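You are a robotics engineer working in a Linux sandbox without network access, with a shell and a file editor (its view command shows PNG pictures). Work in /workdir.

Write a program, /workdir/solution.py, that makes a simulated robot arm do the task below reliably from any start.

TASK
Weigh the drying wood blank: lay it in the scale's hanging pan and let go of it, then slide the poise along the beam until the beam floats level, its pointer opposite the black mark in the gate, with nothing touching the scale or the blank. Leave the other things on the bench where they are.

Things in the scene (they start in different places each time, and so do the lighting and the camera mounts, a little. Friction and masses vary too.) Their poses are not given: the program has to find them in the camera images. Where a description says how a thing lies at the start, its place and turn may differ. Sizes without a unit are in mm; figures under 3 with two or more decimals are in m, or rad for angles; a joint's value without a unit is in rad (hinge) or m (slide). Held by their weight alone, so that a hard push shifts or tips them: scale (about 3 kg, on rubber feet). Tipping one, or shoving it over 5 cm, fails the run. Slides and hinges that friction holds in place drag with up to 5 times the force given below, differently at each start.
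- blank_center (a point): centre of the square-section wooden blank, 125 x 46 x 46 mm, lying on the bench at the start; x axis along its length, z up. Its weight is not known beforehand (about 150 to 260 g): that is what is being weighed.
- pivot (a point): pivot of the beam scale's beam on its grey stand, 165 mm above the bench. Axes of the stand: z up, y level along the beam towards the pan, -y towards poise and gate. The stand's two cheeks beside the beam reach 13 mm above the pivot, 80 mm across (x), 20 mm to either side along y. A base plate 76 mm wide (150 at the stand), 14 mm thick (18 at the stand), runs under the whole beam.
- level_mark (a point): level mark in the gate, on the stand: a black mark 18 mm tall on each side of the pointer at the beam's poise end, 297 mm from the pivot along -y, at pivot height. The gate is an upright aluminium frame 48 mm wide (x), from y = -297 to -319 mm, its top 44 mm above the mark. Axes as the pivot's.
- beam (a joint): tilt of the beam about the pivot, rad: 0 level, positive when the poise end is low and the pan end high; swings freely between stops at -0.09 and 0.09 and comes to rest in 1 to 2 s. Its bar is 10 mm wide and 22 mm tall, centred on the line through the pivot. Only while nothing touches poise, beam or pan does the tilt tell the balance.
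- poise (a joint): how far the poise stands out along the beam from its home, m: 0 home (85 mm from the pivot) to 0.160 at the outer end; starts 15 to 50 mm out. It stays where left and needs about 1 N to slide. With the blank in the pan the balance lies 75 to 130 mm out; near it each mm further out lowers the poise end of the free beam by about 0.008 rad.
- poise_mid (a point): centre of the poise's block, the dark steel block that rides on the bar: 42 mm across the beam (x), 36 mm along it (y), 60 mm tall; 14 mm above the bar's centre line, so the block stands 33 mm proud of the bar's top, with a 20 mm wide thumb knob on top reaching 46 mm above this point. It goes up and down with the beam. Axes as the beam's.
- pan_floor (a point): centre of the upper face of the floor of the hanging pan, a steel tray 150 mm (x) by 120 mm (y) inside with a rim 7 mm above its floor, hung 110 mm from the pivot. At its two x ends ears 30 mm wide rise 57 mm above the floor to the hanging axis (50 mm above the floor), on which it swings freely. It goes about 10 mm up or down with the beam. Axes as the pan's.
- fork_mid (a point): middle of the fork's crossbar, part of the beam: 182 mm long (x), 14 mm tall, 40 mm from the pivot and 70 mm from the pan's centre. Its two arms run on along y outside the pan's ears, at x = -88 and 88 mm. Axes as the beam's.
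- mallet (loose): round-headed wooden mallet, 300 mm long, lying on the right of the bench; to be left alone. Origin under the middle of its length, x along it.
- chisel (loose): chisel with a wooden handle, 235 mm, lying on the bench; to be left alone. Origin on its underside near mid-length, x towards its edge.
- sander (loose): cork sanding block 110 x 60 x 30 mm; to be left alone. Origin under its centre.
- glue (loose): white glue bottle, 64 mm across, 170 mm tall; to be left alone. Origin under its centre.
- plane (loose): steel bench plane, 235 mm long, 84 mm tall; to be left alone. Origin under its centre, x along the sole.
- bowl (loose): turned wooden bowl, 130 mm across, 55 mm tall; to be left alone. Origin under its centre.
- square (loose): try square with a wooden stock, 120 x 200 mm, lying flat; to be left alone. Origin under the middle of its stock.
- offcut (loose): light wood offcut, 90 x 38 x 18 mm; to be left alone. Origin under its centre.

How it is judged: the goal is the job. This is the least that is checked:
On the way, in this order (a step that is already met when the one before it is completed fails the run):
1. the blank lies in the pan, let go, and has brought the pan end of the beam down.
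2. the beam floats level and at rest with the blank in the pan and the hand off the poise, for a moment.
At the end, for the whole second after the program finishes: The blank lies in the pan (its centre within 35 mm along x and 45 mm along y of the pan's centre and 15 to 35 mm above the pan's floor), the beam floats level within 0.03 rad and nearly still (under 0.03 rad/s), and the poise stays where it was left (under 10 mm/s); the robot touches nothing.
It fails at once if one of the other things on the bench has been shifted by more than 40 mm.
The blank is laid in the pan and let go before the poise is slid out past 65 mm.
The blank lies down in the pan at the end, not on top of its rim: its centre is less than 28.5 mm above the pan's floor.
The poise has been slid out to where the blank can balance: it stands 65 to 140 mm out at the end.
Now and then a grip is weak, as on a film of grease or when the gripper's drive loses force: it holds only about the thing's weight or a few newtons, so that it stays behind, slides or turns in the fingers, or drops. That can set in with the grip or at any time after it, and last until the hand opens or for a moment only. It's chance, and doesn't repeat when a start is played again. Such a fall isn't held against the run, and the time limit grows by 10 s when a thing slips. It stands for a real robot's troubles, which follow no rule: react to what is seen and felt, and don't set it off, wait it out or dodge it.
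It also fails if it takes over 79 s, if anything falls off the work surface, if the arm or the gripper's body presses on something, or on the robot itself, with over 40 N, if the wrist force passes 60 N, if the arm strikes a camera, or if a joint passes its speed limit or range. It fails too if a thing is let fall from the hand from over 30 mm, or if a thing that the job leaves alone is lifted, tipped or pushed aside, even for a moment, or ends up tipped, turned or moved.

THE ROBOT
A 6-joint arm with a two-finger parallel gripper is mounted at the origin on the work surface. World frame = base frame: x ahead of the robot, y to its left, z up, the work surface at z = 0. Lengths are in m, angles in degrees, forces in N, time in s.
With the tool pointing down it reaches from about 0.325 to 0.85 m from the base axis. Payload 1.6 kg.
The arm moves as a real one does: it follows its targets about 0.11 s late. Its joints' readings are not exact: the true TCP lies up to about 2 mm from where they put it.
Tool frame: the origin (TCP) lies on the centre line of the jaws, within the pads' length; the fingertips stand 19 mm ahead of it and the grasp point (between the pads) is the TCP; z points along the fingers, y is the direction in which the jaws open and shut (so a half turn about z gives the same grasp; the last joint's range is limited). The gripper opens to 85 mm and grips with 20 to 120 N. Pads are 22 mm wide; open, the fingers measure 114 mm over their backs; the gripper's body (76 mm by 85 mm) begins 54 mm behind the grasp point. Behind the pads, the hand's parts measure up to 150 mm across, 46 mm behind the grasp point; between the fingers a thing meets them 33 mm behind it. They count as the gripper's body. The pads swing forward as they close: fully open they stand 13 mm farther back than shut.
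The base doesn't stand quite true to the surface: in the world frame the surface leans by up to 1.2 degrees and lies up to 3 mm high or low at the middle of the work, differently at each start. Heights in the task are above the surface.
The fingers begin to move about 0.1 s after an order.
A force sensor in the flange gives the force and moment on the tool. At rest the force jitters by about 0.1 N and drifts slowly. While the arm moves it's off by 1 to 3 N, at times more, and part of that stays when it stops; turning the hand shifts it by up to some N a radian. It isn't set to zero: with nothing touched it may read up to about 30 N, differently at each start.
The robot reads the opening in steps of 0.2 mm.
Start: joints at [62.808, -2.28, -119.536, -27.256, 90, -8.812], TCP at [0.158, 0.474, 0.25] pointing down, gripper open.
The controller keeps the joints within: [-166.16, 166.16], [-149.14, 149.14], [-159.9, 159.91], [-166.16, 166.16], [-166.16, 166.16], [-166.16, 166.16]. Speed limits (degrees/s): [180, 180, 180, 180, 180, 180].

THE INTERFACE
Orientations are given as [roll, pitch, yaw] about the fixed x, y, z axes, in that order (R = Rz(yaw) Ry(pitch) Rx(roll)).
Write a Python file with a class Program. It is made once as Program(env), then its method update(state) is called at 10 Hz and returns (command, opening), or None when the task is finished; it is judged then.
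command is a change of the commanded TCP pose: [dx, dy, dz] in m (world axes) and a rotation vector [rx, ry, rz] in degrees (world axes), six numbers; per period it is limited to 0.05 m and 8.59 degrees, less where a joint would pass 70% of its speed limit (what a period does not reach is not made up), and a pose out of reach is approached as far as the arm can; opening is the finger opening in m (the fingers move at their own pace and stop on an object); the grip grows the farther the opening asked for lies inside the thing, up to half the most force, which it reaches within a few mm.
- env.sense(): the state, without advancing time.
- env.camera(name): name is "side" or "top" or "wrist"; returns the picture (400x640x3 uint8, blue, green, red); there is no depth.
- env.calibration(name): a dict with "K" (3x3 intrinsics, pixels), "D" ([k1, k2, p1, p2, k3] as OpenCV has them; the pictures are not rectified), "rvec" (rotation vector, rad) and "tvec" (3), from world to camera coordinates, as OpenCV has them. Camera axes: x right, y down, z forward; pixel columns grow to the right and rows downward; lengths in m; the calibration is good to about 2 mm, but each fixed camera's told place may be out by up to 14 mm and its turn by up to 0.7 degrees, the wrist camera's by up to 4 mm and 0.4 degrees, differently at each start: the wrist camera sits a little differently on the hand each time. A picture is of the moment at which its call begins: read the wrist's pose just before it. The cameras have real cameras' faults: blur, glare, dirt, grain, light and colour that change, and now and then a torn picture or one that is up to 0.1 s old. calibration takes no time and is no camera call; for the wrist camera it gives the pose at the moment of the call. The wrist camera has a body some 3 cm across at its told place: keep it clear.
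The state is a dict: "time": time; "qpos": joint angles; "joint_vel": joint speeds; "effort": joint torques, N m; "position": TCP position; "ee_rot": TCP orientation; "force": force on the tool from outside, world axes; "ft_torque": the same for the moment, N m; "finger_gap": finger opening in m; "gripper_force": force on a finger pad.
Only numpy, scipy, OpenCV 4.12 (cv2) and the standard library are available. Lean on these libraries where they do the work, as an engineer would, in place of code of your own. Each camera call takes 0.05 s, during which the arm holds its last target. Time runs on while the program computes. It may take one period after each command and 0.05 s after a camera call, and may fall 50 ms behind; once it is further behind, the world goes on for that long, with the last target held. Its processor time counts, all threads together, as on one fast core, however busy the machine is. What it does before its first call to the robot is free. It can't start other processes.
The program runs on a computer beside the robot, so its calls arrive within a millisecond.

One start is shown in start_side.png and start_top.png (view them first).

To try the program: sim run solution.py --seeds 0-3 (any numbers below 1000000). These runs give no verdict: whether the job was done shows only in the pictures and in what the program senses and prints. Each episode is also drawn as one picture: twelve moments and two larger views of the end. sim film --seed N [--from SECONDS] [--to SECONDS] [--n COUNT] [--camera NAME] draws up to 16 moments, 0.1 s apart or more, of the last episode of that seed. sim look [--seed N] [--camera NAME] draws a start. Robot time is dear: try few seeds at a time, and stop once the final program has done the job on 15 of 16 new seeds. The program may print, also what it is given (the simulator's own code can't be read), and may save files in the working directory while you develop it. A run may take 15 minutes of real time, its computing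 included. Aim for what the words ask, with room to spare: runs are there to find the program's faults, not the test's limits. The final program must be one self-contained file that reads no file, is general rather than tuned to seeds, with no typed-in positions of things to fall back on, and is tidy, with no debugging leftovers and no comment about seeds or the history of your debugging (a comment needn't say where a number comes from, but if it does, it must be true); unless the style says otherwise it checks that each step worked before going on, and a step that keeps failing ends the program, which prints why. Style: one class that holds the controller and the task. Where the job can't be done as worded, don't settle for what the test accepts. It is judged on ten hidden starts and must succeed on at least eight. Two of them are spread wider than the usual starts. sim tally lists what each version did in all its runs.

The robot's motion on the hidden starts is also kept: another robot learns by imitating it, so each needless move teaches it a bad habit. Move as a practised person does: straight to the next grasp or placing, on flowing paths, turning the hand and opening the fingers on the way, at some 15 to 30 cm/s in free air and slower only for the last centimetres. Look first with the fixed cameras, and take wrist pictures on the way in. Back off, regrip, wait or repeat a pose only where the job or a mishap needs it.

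View /workdir/start_side.png

View /workdir/start_top.png

```bash
cd /workdir; ls -la; sim --help; nproc; python3 -c "import cv2,scipy,numpy;print(cv2.__version__,scipy.__version__,numpy.__version__)"; pip list 2>/dev/null
```

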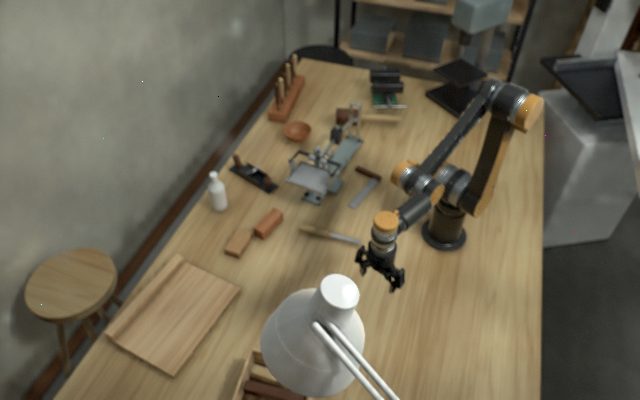

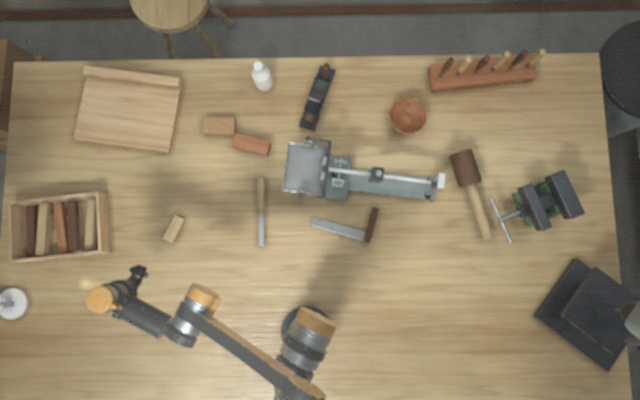

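```text
total 700
drwxr-xr-x  3 agent agent   4096 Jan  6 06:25 .
drwxr-xr-x 23 root  root    4096 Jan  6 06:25 ..
drwxr-xr-x  2 agent agent   4096 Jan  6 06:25 pics
-rw-r--r--  1 agent agent 334327 Jan  1  1970 start_side.png
-rw-r--r--  1 agent agent 367852 Jan  1  1970 start_top.png
usage: sim [-h] {run,look,film,tally} ...

positional arguments:
  {run,look,film,tally}

options:
  -h, --help            show this help message and exit
4
4.12.0 1.16.1 2.3.5
```

```bash
cd /workdir; ls pics; for c in run look film tally; do sim $c --help; done; sim tally
```

```text
usage: sim run [-h] [--seeds SEEDS] [--film] program

positional arguments:
  program

options:
  -h, --help     show this help message and exit
  --seeds SEEDS
  --film
usage: sim look [-h] [--seed SEED] [--camera CAMERA]

options:
  -h, --help       show this help message and exit
  --seed SEED
  --camera CAMERA
usage: sim film [-h] [--seed SEED] [--from START] [--to STOP] [--n N]
                [--camera CAMERA]

options:
  -h, --help       show this help message and exit
  --seed SEED
  --from START
  --to STOP
  --n N
  --camera CAMERA
usage: sim tally [-h] [program]

positional arguments:
  program

options:
  -h, --help  show this help message and exit
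no runs yet
```

```bash
cd /workdir; mkdir -p dev data; cat > dev/grab.py <<'E'
import numpy as np, cv2, pickle, time, os
class Program:
    def __init__(s, env):
        s.env=env
    def update(s, st):
        d={'state':st}
        for n in ['top','side','wrist']:
            d[n]=[s.env.camera(n) for _ in range(3)]
            d[n+'_cal']=s.env.calibration(n)
            print(n,d[n+'_cal'])
        print(st)
        k=len([f for f in os.listdir('/workdir/data') if f.startswith('g')])
        pickle.dump(d,open('/workdir/data/g%03d_%d.pkl'%(k,os.getpid()),'wb'))
        return None
E
time sim run dev/grab.py --seeds 0-1; ls data pics; for s in 0 1 2 3; do sim look --seed $s --camera top; done; ls pics
```

```text
seed 0: ran (1.75 s)
  peaks (forces smoothed over 0.04 s; joint_speed as a share of its limit): {'wrist_N': 0.01, 'joint_speed': 0.0}
  printed:
    top {'K': array([[489.59,   0.  , 316.41],
           [  0.  , 489.59, 177.19],
           [  0.  ,   0.  ,   1.  ]]), 'D': array([0., 0., 0., 0., 0.]), 'rvec': array([ 2.12628913, -2.15585399,  0.14577702]), 'tvec': array([-0.04923062,  0.520175  ,  1.60815318])}
    side {'K': array([[489.59,   0.  , 316.41],
           [  0.  , 489.59, 177.19],
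           [  0.  ,   0.  ,   1.  ]]), 'D': array([0., 0., 0., 0., 0.]), 'rvec': array([ 0.46218953, -2.73675645,  1.20401613]), 'tvec': array([0.45398792, 0.22580605, 1.80649892])}
    wrist {'K': array([[394.23,   0.  , 322.97],
           [  0.  , 393.26, 207.03],
           [  0.  ,   0.  ,   1.  ]]), 'D': array([-5.429e-02,  5.747e-02,  8.000e-05,  1.700e-04, -1.940e-02]), 'rvec': array([-2.82922957,  0.45706426,  0.06311957]), 'tvec': array([-0.0237422 ,  0.44438057,  0.51392801])}
    {'time': 0.0, 'qpos': array([  62.83238967,   -2.27899384, -119.67365452,  -27.12605564,
             89.98529035,   -8.81239383]), 'joint_vel': array([ 0.10709745, -0.07214125, -0.24171824, -0.0898875 , -0.1822305 ,
           -0.00685741]), 'effort': array([-3.03707478e-02, -1.99491219e+01,  1.64832417e+01, -4.26924422e+00,
           -4.79925399e-03,  2.82374019e-03]), 'position': array([0.15688904, 0.47334735, 0.24861467]), 'ee_rot': array([-179.97338552,    0.26768772,   71.64488016]), 'force': array([  8.09802642,  15.27053819, -25.55940452]), 'ft_torque': array([ 0.38562866, -0.48397025, -0.16638232]), 'gripper_force': 0.0, 'finger_gap': 0.085425}
seed 1: ran (1.75 s)
  peaks (forces smoothed over 0.04 s; joint_speed as a share of its limit): {'wrist_N': 0.01, 'joint_speed': 0.0}
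  printed:
    top {'K': array([[489.59,   0.  , 316.41],
           [  0.  , 489.59, 177.19],
           [  0.  ,   0.  ,   1.  ]]), 'D': array([0., 0., 0., 0., 0.]), 'rvec': array([ 2.12514583, -2.16906175,  0.13888174]), 'tvec': array([-0.01666178,  0.50699379,  1.62821883])}
    side {'K': array([[489.59,   0.  , 316.41],
           [  0.  , 489.59, 177.19],
           [  0.  ,   0.  ,   1.  ]]), 'D': array([0., 0., 0., 0., 0.]), 'rvec': array([ 0.4071856 , -2.74068579,  1.21668113]), 'tvec': array([0.46155457, 0.2140838 , 1.83077415])}
    wrist {'K': array([[394.23,   0.  , 322.97],
           [  0.  , 393.26, 207.03],
           [  0.  ,   0.  ,   1.  ]]), 'D': array([-5.429e-02,  5.747e-02,  8.000e-05,  1.700e-04, -1.940e-02]), 'rvec': array([-2.83224195,  0.45617174,  0.06472235]), 'tvec': array([-0.02306202,  0.44593039,  0.51424477])}
    {'time': 0.0, 'qpos': array([  62.8743353 ,   -2.27889977, -119.53974796,  -27.1250652 ,
             90.10073416,   -8.81201578]), 'joint_vel': array([-0.03993369,  0.02830333, -0.15724778,  0.02748521,  0.23966208,
            0.1895572 ]), 'effort': array([-2.65941269e-01, -1.95644451e+01,  1.97647825e+01, -4.29961595e+00,
           -2.47149818e-02,  6.58769401e-03]), 'position': array([0.15656191, 0.4743974 , 0.2497974 ]), 'ee_rot': array([-1.79879654e+02,  1.18748477e-01,  7.16863564e+01]), 'force': array([  2.19284745, -14.76737396,  -6.59649128]), 'ft_torque': array([-0.16110375,  0.05607531, -0.17054268]), 'gripper_force': 0.0, 'finger_gap': 0.085425}
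2 run
data:
g000_888.pkl
g001_889.pkl

pics:
picture: /workdir/pics/look_1.png
picture: /workdir/pics/look_2.png
picture: /workdir/pics/look_3.png
picture: /workdir/pics/look_4.png
look_1.png
look_2.png
look_3.png
look_4.png

real	0m5.411s
user	0m0.023s
sys	0m0.008s
```

```bash
cd /workdir; for s in 4 5 6 7 8 9 10 11; do sim look --seed $s --camera top; done >/dev/null; python3 -c "
import cv2,numpy as np,pickle,glob
ims=[cv2.imread('pics/look_%d.png'%i) for i in range(1,13)]
print(ims[0].shape)
cv2.imwrite('m.png',np.vstack([np.hstack(ims[i*3:i*3+3]) for i in range(4)]))
ds=[pickle.load(open(f,'rb')) for f in sorted(glob.glob('data/g*'))]
cv2.imwrite('w.png',np.vstack([np.hstack([d[n][0] for n in ['top','side','wrist']]) for d in ds]))
from scipy.spatial.transform import Rotation as R
for d in ds:
  for n in ['top','side','wrist']:
    c=d[n+'_cal'];Rm=R.from_rotvec(c['rvec']).as_matrix();p=-Rm.T@c['tvec'];print(n,p,Rm[2])
  Rt=R.from_euler('xyz',d['state']['ee_rot'],degrees=True).as_matrix()
  print(Rt.T@(p-d['state']['position']),'\n',Rt.T@Rm.T)
"
```

View /workdir/m.png

View /workdir/w.png

```text
(400, 640, 3)
top [ 0.28017331 -0.07100257  1.66602037] [ 0.14537811  0.00886719 -0.98933643]
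side [0.07323981 1.26627525 1.38264771] [ 0.22604535 -0.69985943 -0.67756939]
wrist [0.20127899 0.53222912 0.37199289] [-0.08594169 -0.26110367 -0.96147746]
[ 0.0692875   0.02353186 -0.12371423] 
 [[ 1.11028130e-04 -9.62751438e-01 -2.70387975e-01]
 [ 9.99999375e-01 -1.93892420e-04  1.10100409e-03]
 [-1.11241945e-03 -2.70387928e-01  9.62750815e-01]]
top [ 0.2800268  -0.03702208  1.68185351] [ 0.136228    0.00601096 -0.99065928]
side [0.09546444 1.29659724 1.38575633] [ 0.21217678 -0.71034062 -0.67111639]
wrist [0.20100823 0.53295457 0.37334778] [-0.08643447 -0.25824672 -0.96220461]
[ 0.06930093  0.02353553 -0.12374398] 
 [[ 1.14876822e-04 -9.62767378e-01 -2.70331210e-01]
 [ 9.99999364e-01 -1.92776024e-04  1.11150768e-03]
 [-1.12223671e-03 -2.70331165e-01  9.62766743e-01]]
```

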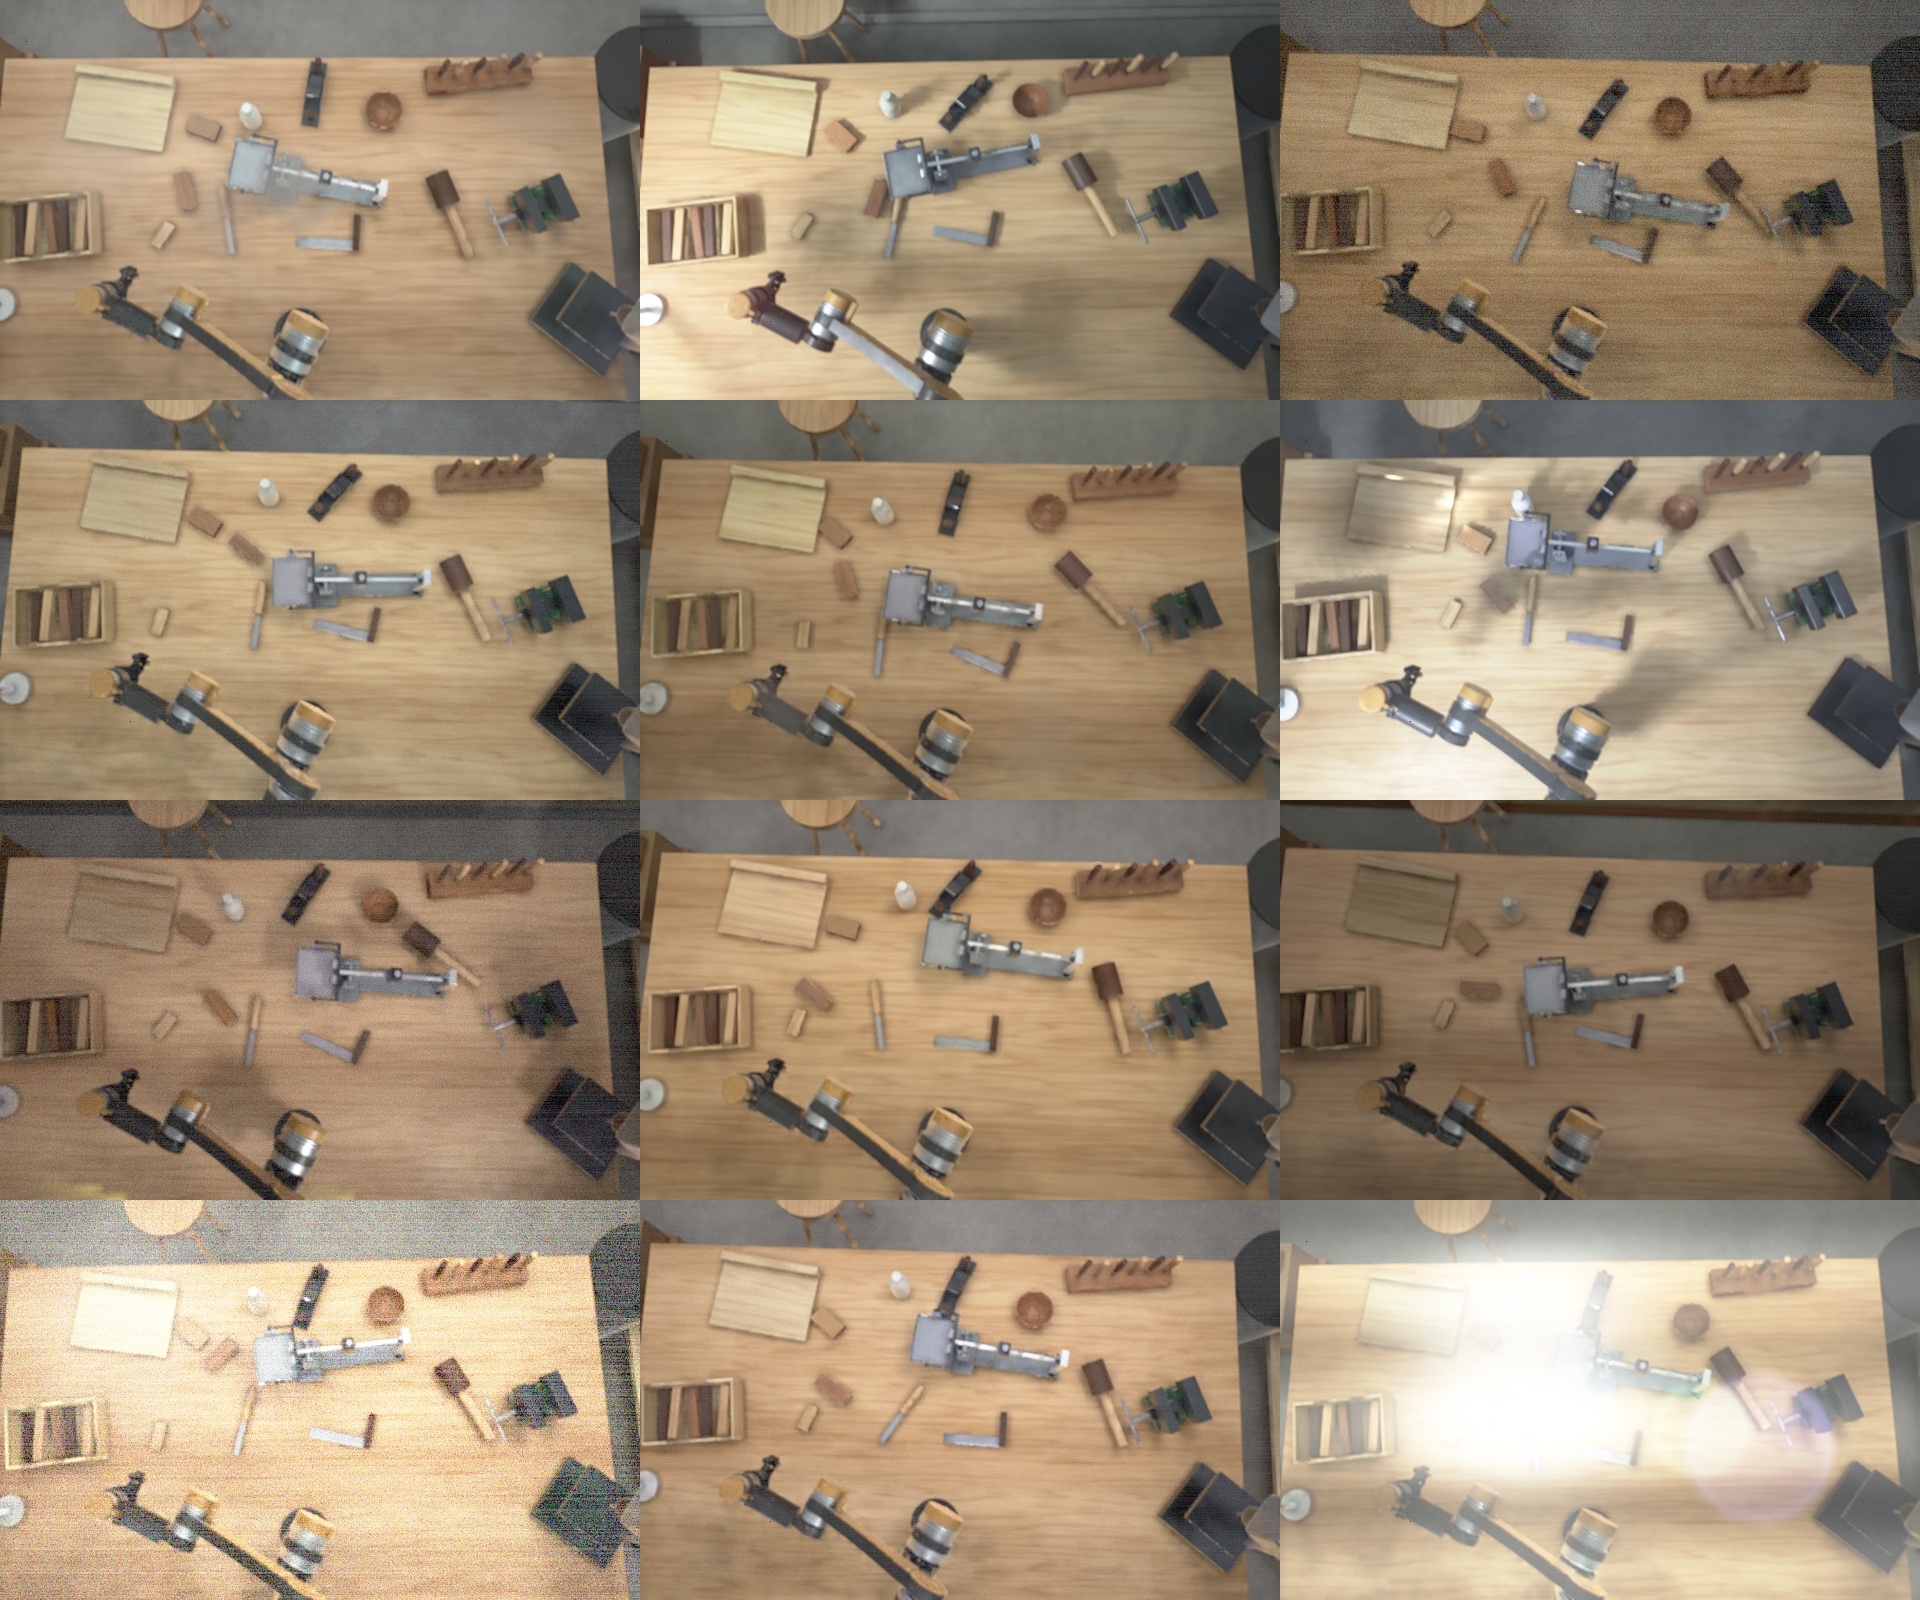

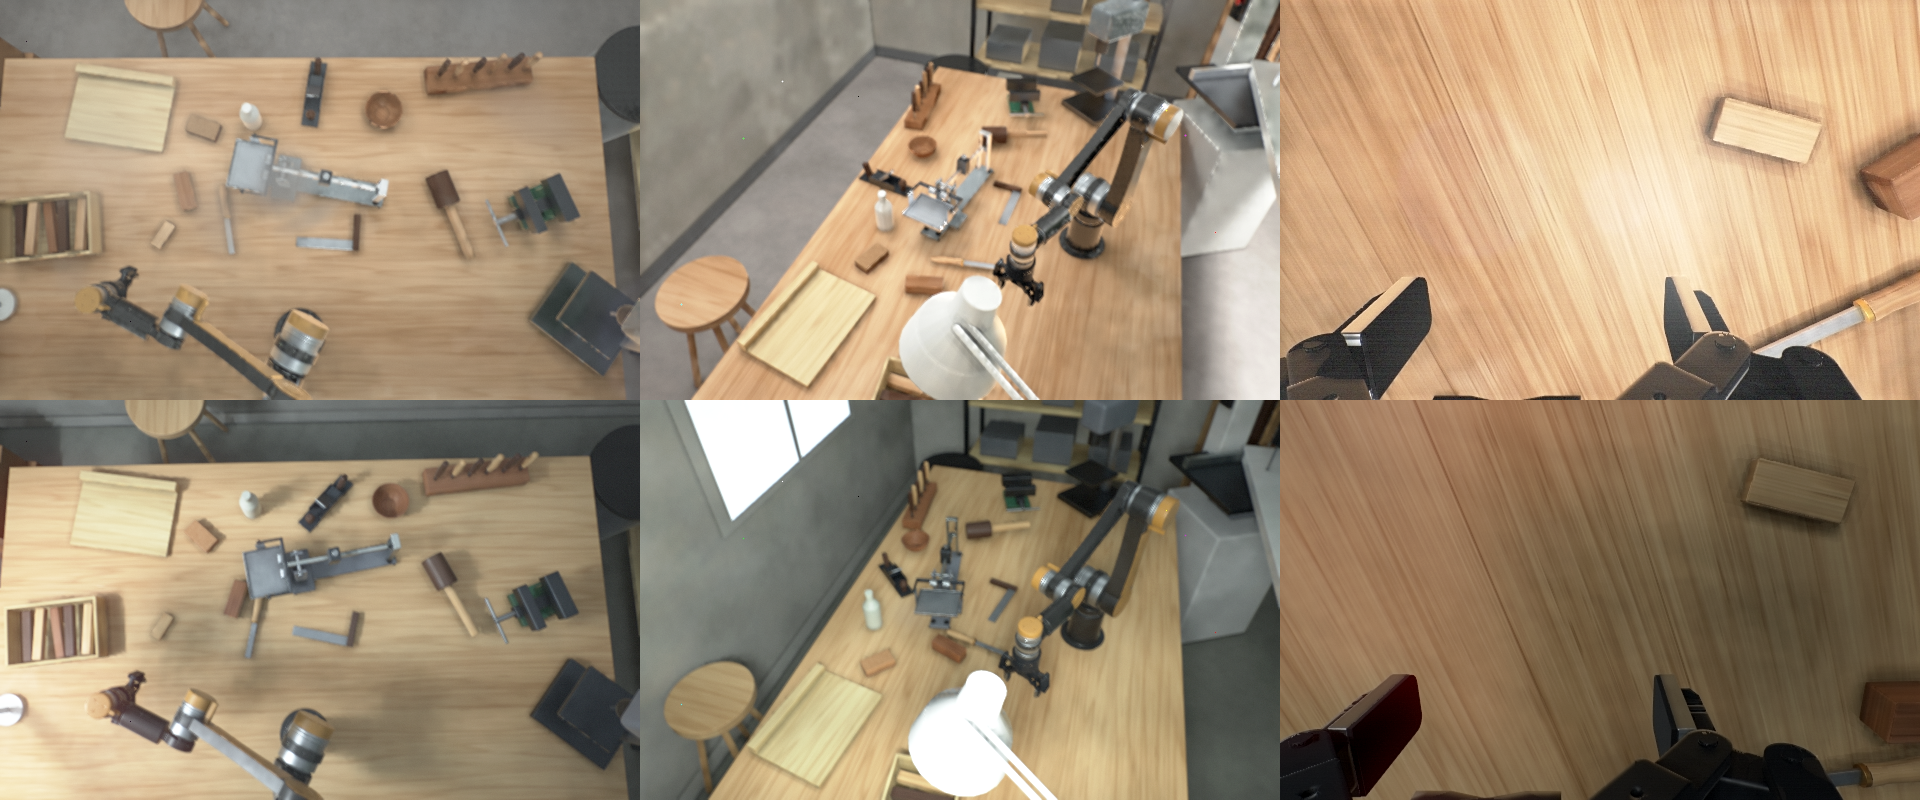

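```bash
cd /workdir; cat > dev/util.py <<'E'
import numpy as np, cv2, pickle, glob
from scipy.spatial.transform import Rotation as R
def back(c,uv,z):
    Rm=R.from_rotvec(np.ravel(c['rvec'])).as_matrix();p=-Rm.T@c['tvec']
    n=cv2.undistortPoints(np.array([[uv]],float),c['K'],c['D']).ravel()
    d=Rm.T@np.array([*n,1]);return p+d*(z-p[2])/d[2]
def load(f): return pickle.load(open(f,'rb'))
E
python3 -c "
import sys;sys.path.insert(0,'dev')
from util import *
d=load(glob.glob('data/g000*')[0]);c=d['top_cal']
print(back(c,(250,166),.125),back(c,(384,186),.209),back(c,(184,191),.046),back(c,(250,110),.17))
im=np.mean(d['top'],0).astype('uint8');im2=np.mean(d['side'],0).astype('uint8')
cv2.imwrite('m.png',np.vstack([cv2.resize(im[100:240,160:420],None,fx=5,fy=5,interpolation=cv2.INTER_CUBIC),cv2.resize(im2[120:300,170:430],None,fx=5,fy=5,interpolation=cv2.INTER_CUBIC)]))
"
```

View /workdir/m.png

```text
[0.54587549 0.15464113 0.125     ] [ 0.4646449 -0.260061   0.209    ] [0.47806481 0.38644497 0.046     ] [0.71743719 0.14925626 0.17      ]
```

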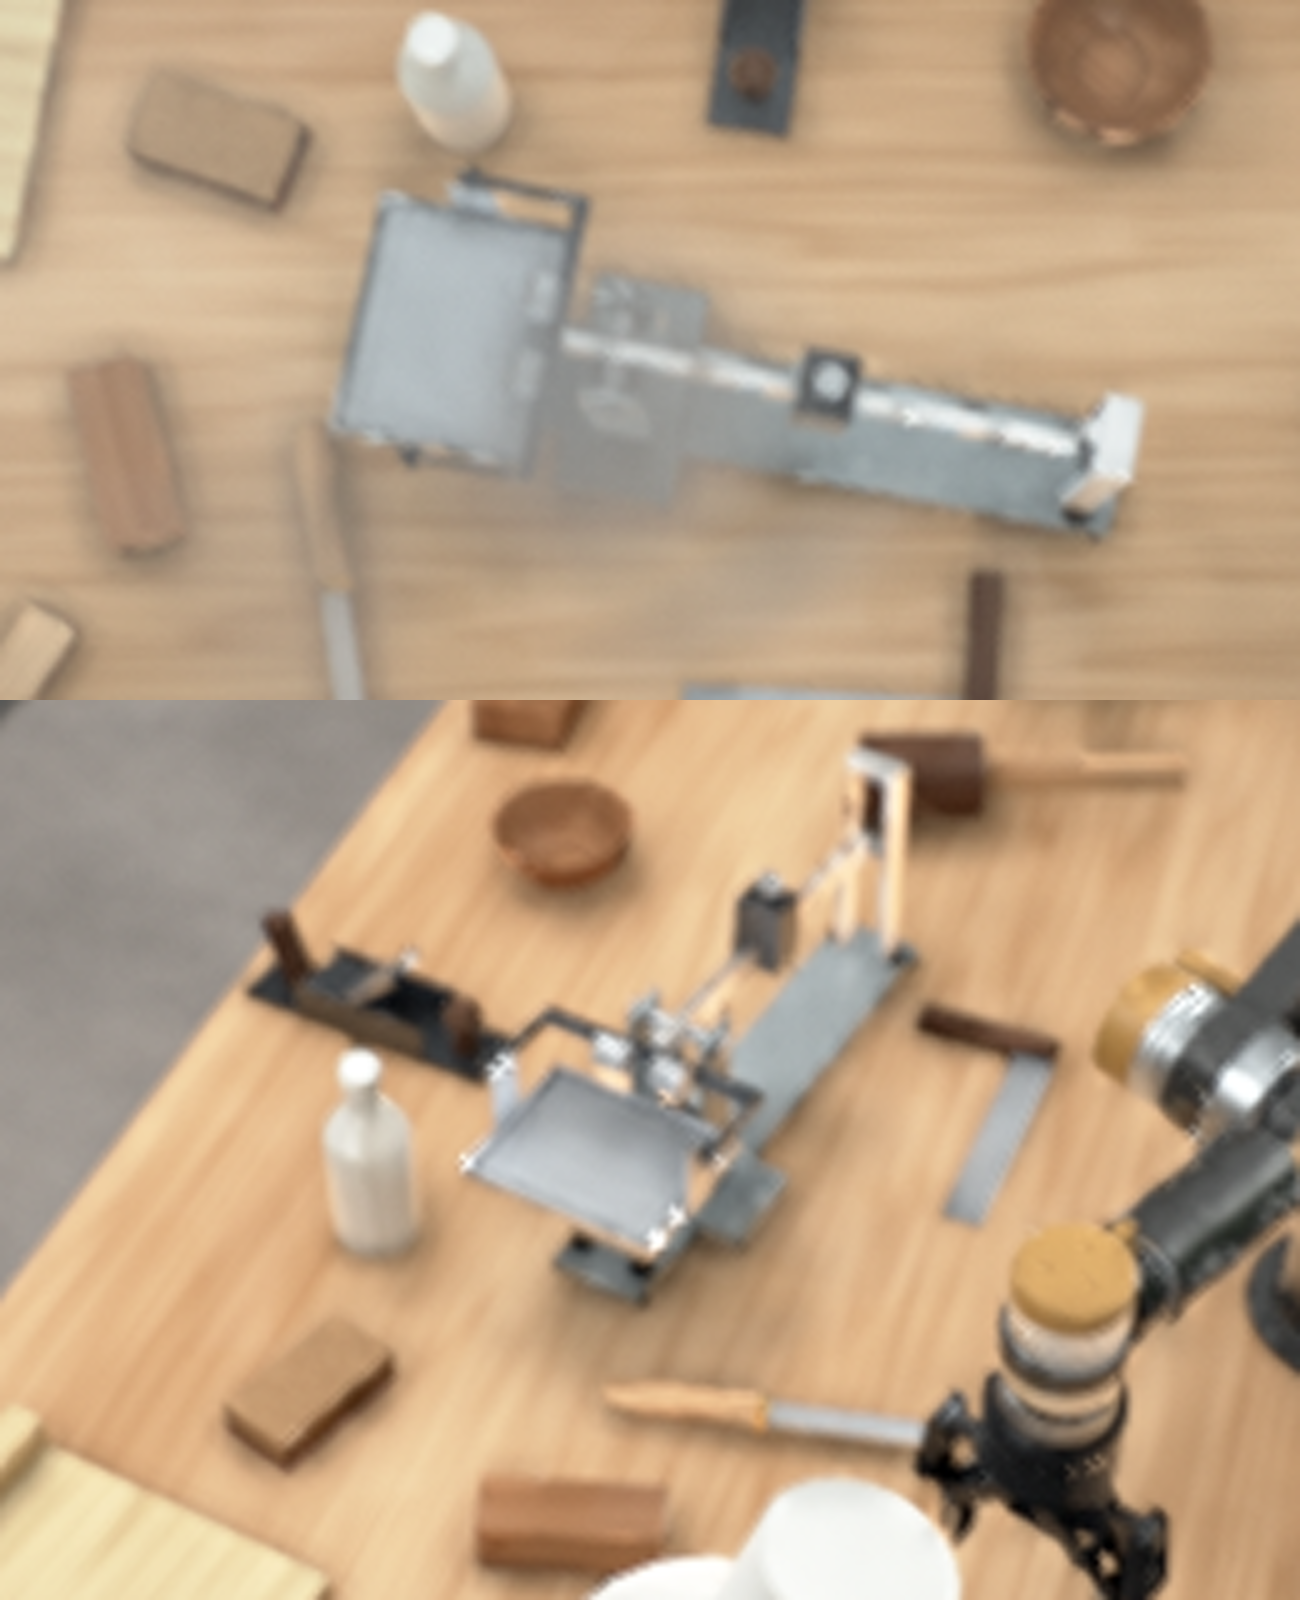

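```bash
cd /workdir; cat > dev/survey.py <<'E'
import numpy as np, cv2, pickle, os
from scipy.spatial.transform import Rotation as R
P=np.array([.525,.047,0]);Y=-11
def pose(x,y,z,yaw,tilt=0,roll=0):
    Rz=R.from_euler('z',Y,degrees=True)
    return P+Rz.apply([x,y,z]), Rz*R.from_euler('z',yaw,degrees=True)*R.from_euler('x',180,degrees=True)*R.from_euler('yx',[tilt,roll],degrees=True)
V=[pose(-.15,.33,.28,40),pose(-.11,.32,.16,20),pose(-.11,.3,.3,0),pose(-.03,.2,.3,0),pose(0,.11,.3,0),pose(0,.11,.24,0),pose(0,0,.42,0),pose(0,-.13,.42,0),pose(0,-.13,.3,0),pose(0,-.28,.3,0),
 pose(-.1,-.28,.24,0,45),pose(-.1,-.13,.24,0,45),pose(-.1,0,.24,0,45),pose(-.13,.12,.24,0,45),
 pose(0,.11,.3,-90),pose(0,0,.3,-90),pose(0,-.13,.3,-90),pose(0,-.13,.27,-90,25),pose(0,-.2,.27,-90,25),pose(0,-.2,.27,-90,50),pose(0,-.24,.28,-90),pose(0,-.13,.28,-45,20),pose(0,-.2,.3,90),pose(0,.05,.3,90)]
class Program:
    def __init__(s, env):
        s.env=env; s.g=s.run()
    def update(s, st):
        s.st=st
        return next(s.g,None)
    def run(s):
        p=s.st['position'].copy(); r=R.from_euler('xyz',s.st['ee_rot'],degrees=True); out=[]
        for P1,R1 in V:
            rv=(R1*r.inv()).as_rotvec(degrees=True)
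            if abs(np.linalg.norm(rv))>175: rv=np.array([0,0,180.])
            n=int(max(np.linalg.norm(P1-p)/.018,np.linalg.norm(rv)/6,3))+1
            for i in range(n):
                yield np.r_[(P1-p)/n,rv/n],.085
            p,r=P1,R1
            for i in range(5): yield np.zeros(6),.085
            st=s.env.sense();c=s.env.calibration('wrist');im=s.env.camera('wrist')
            out.append(dict(st=st,cal=c,im=im)); print(round(st['time'],1),(st['position']-p).round(4),st['qpos'].round(0),st['force'].round(1))
            pickle.dump(out,open('/workdir/data/survey.pkl','wb'))
E
sim run dev/survey.py --seeds 0; python3 -c "
import sys;sys.path.insert(0,'dev')
from util import *
d=load('data/survey.pkl');ims=[x['im'] for x in d]
while len(ims)<24: ims.append(ims[0]*0)
for k in range(2): cv2.imwrite('m%d.png'%k,np.vstack([np.hstack(ims[k*12+i*3:k*12+i*3+3]) for i in range(4)]))
"
```

View /workdir/m0.png

View /workdir/m1.png

```text
seed 0: ran (36.5 s)
  peaks (forces smoothed over 0.04 s; joint_speed as a share of its limit): {'wrist_N': 2.6, 'joint_speed': 0.7}
  printed:
    2.2 [0.0002 0.0018 0.0017] [  35.   10. -100.  -21.   90.    6.] [ 11.8  13.1 -26.5]
    3.5 [0.0002 0.0022 0.0021] [  32.   22. -107.  -40.   90.   23.] [ 12.6  11.1 -25.4]
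    4.9 [0.0006 0.0012 0.0009] [ 30.  10. -98. -17.  90.  41.] [ 13.1   8.9 -26.5]
    6.2 [-0.      0.0019  0.0018] [ 18.   8. -99. -18.  90.  29.] [ 13.4   8.7 -26. ]
    7.4 [0.0006 0.002  0.0017] [   8.    5. -103.  -18.   90.   19.] [ 13.3   8.1 -25.9]
    8.3 [0.0007 0.0017 0.0021] [   8.    9. -109.  -29.   90.   19.] [ 12.8   8.4 -24.4]
    10.1 [0.0007 0.002  0.0011] [ -3.  -4. -92.   2.  90.   8.] [ 12.9   8.8 -25.8]
    11.4 [0.001  0.0021 0.0019] [-18.  -7. -95.   2.  90.  -7.] [ 12.9   9.  -25.9]
    12.7 [0.0008 0.0016 0.002 ] [ -18.   -5. -113.  -18.   90.   -7.] [ 13.5   9.  -25.4]
    14.2 [0.001  0.0019 0.0015] [ -34.   -2. -110.  -18.   90.  -23.] [ 12.7   9.2 -25.8]
    15.5 [ 0.0097 -0.0015  0.0046] [ -51.    6. -158. -108.  115.  -32.] [ 12.    8.3 -21.5]
    16.9 [ 0.0178 -0.0052  0.0058] [ -23.   12. -160. -123.   98.   -9.] [ 11.8   8.4 -21.7]
    18.3 [ 0.018 -0.005  0.006] [   2.   14. -154. -119.   81.   10.] [ 12.7   8.3 -21. ]
    19.6 [ 0.018  -0.0051  0.0057] [  23.   14. -147. -108.   68.   26.] [ 12.    8.7 -21.9]
    21.8 [ 0.0175 -0.0041  0.006 ] [   6.    7. -101.  -18.   93.  107.] [  6.5   3.5 -25.9]
    23.1 [ 0.0179 -0.0045  0.0059] [  -5.    1. -107.  -18.   93.   96.] [  6.    1.6 -25.3]
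    24.4 [ 0.018  -0.0045  0.006 ] [ -19.   -2. -109.  -17.   93.   82.] [  6.    1.8 -25.7]
    25.4 [ 0.0179 -0.0049  0.0062] [  -9.    2. -113.  -24.   68.   92.] [  6.5   3.1 -23. ]
    26.4 [ 0.0182 -0.0045  0.0057] [ -17.    2. -115.  -29.   68.   84.] [  5.9   2.5 -23.5]
    27.4 [ 0.018  -0.0052  0.0064] [  -9.    6. -117.  -31.   43.   93.] [  6.9   4.2 -20.8]
    28.9 [ 0.0182 -0.0037  0.0056] [ -31.    1. -110.  -19.   93.   70.] [  6.1   2.3 -25.7]
    30.4 [ 0.0181 -0.0052  0.0057] [ -13.   -2. -123.  -43.   79.   41.] [ 11.5   4.  -24.1]
    33.2 [ 0.0179 -0.0047  0.0059] [ -24.   -1. -109.  -18.   87. -103.] [  6.9  16.  -25.6]
    35.1 [ 0.0179 -0.0051  0.006 ] [   3.    4. -103.  -16.   87.  -76.] [  7.2  15.1 -26.6]
seed 0 drawn, picture: /workdir/pics/film_3_0.png
1 run
```

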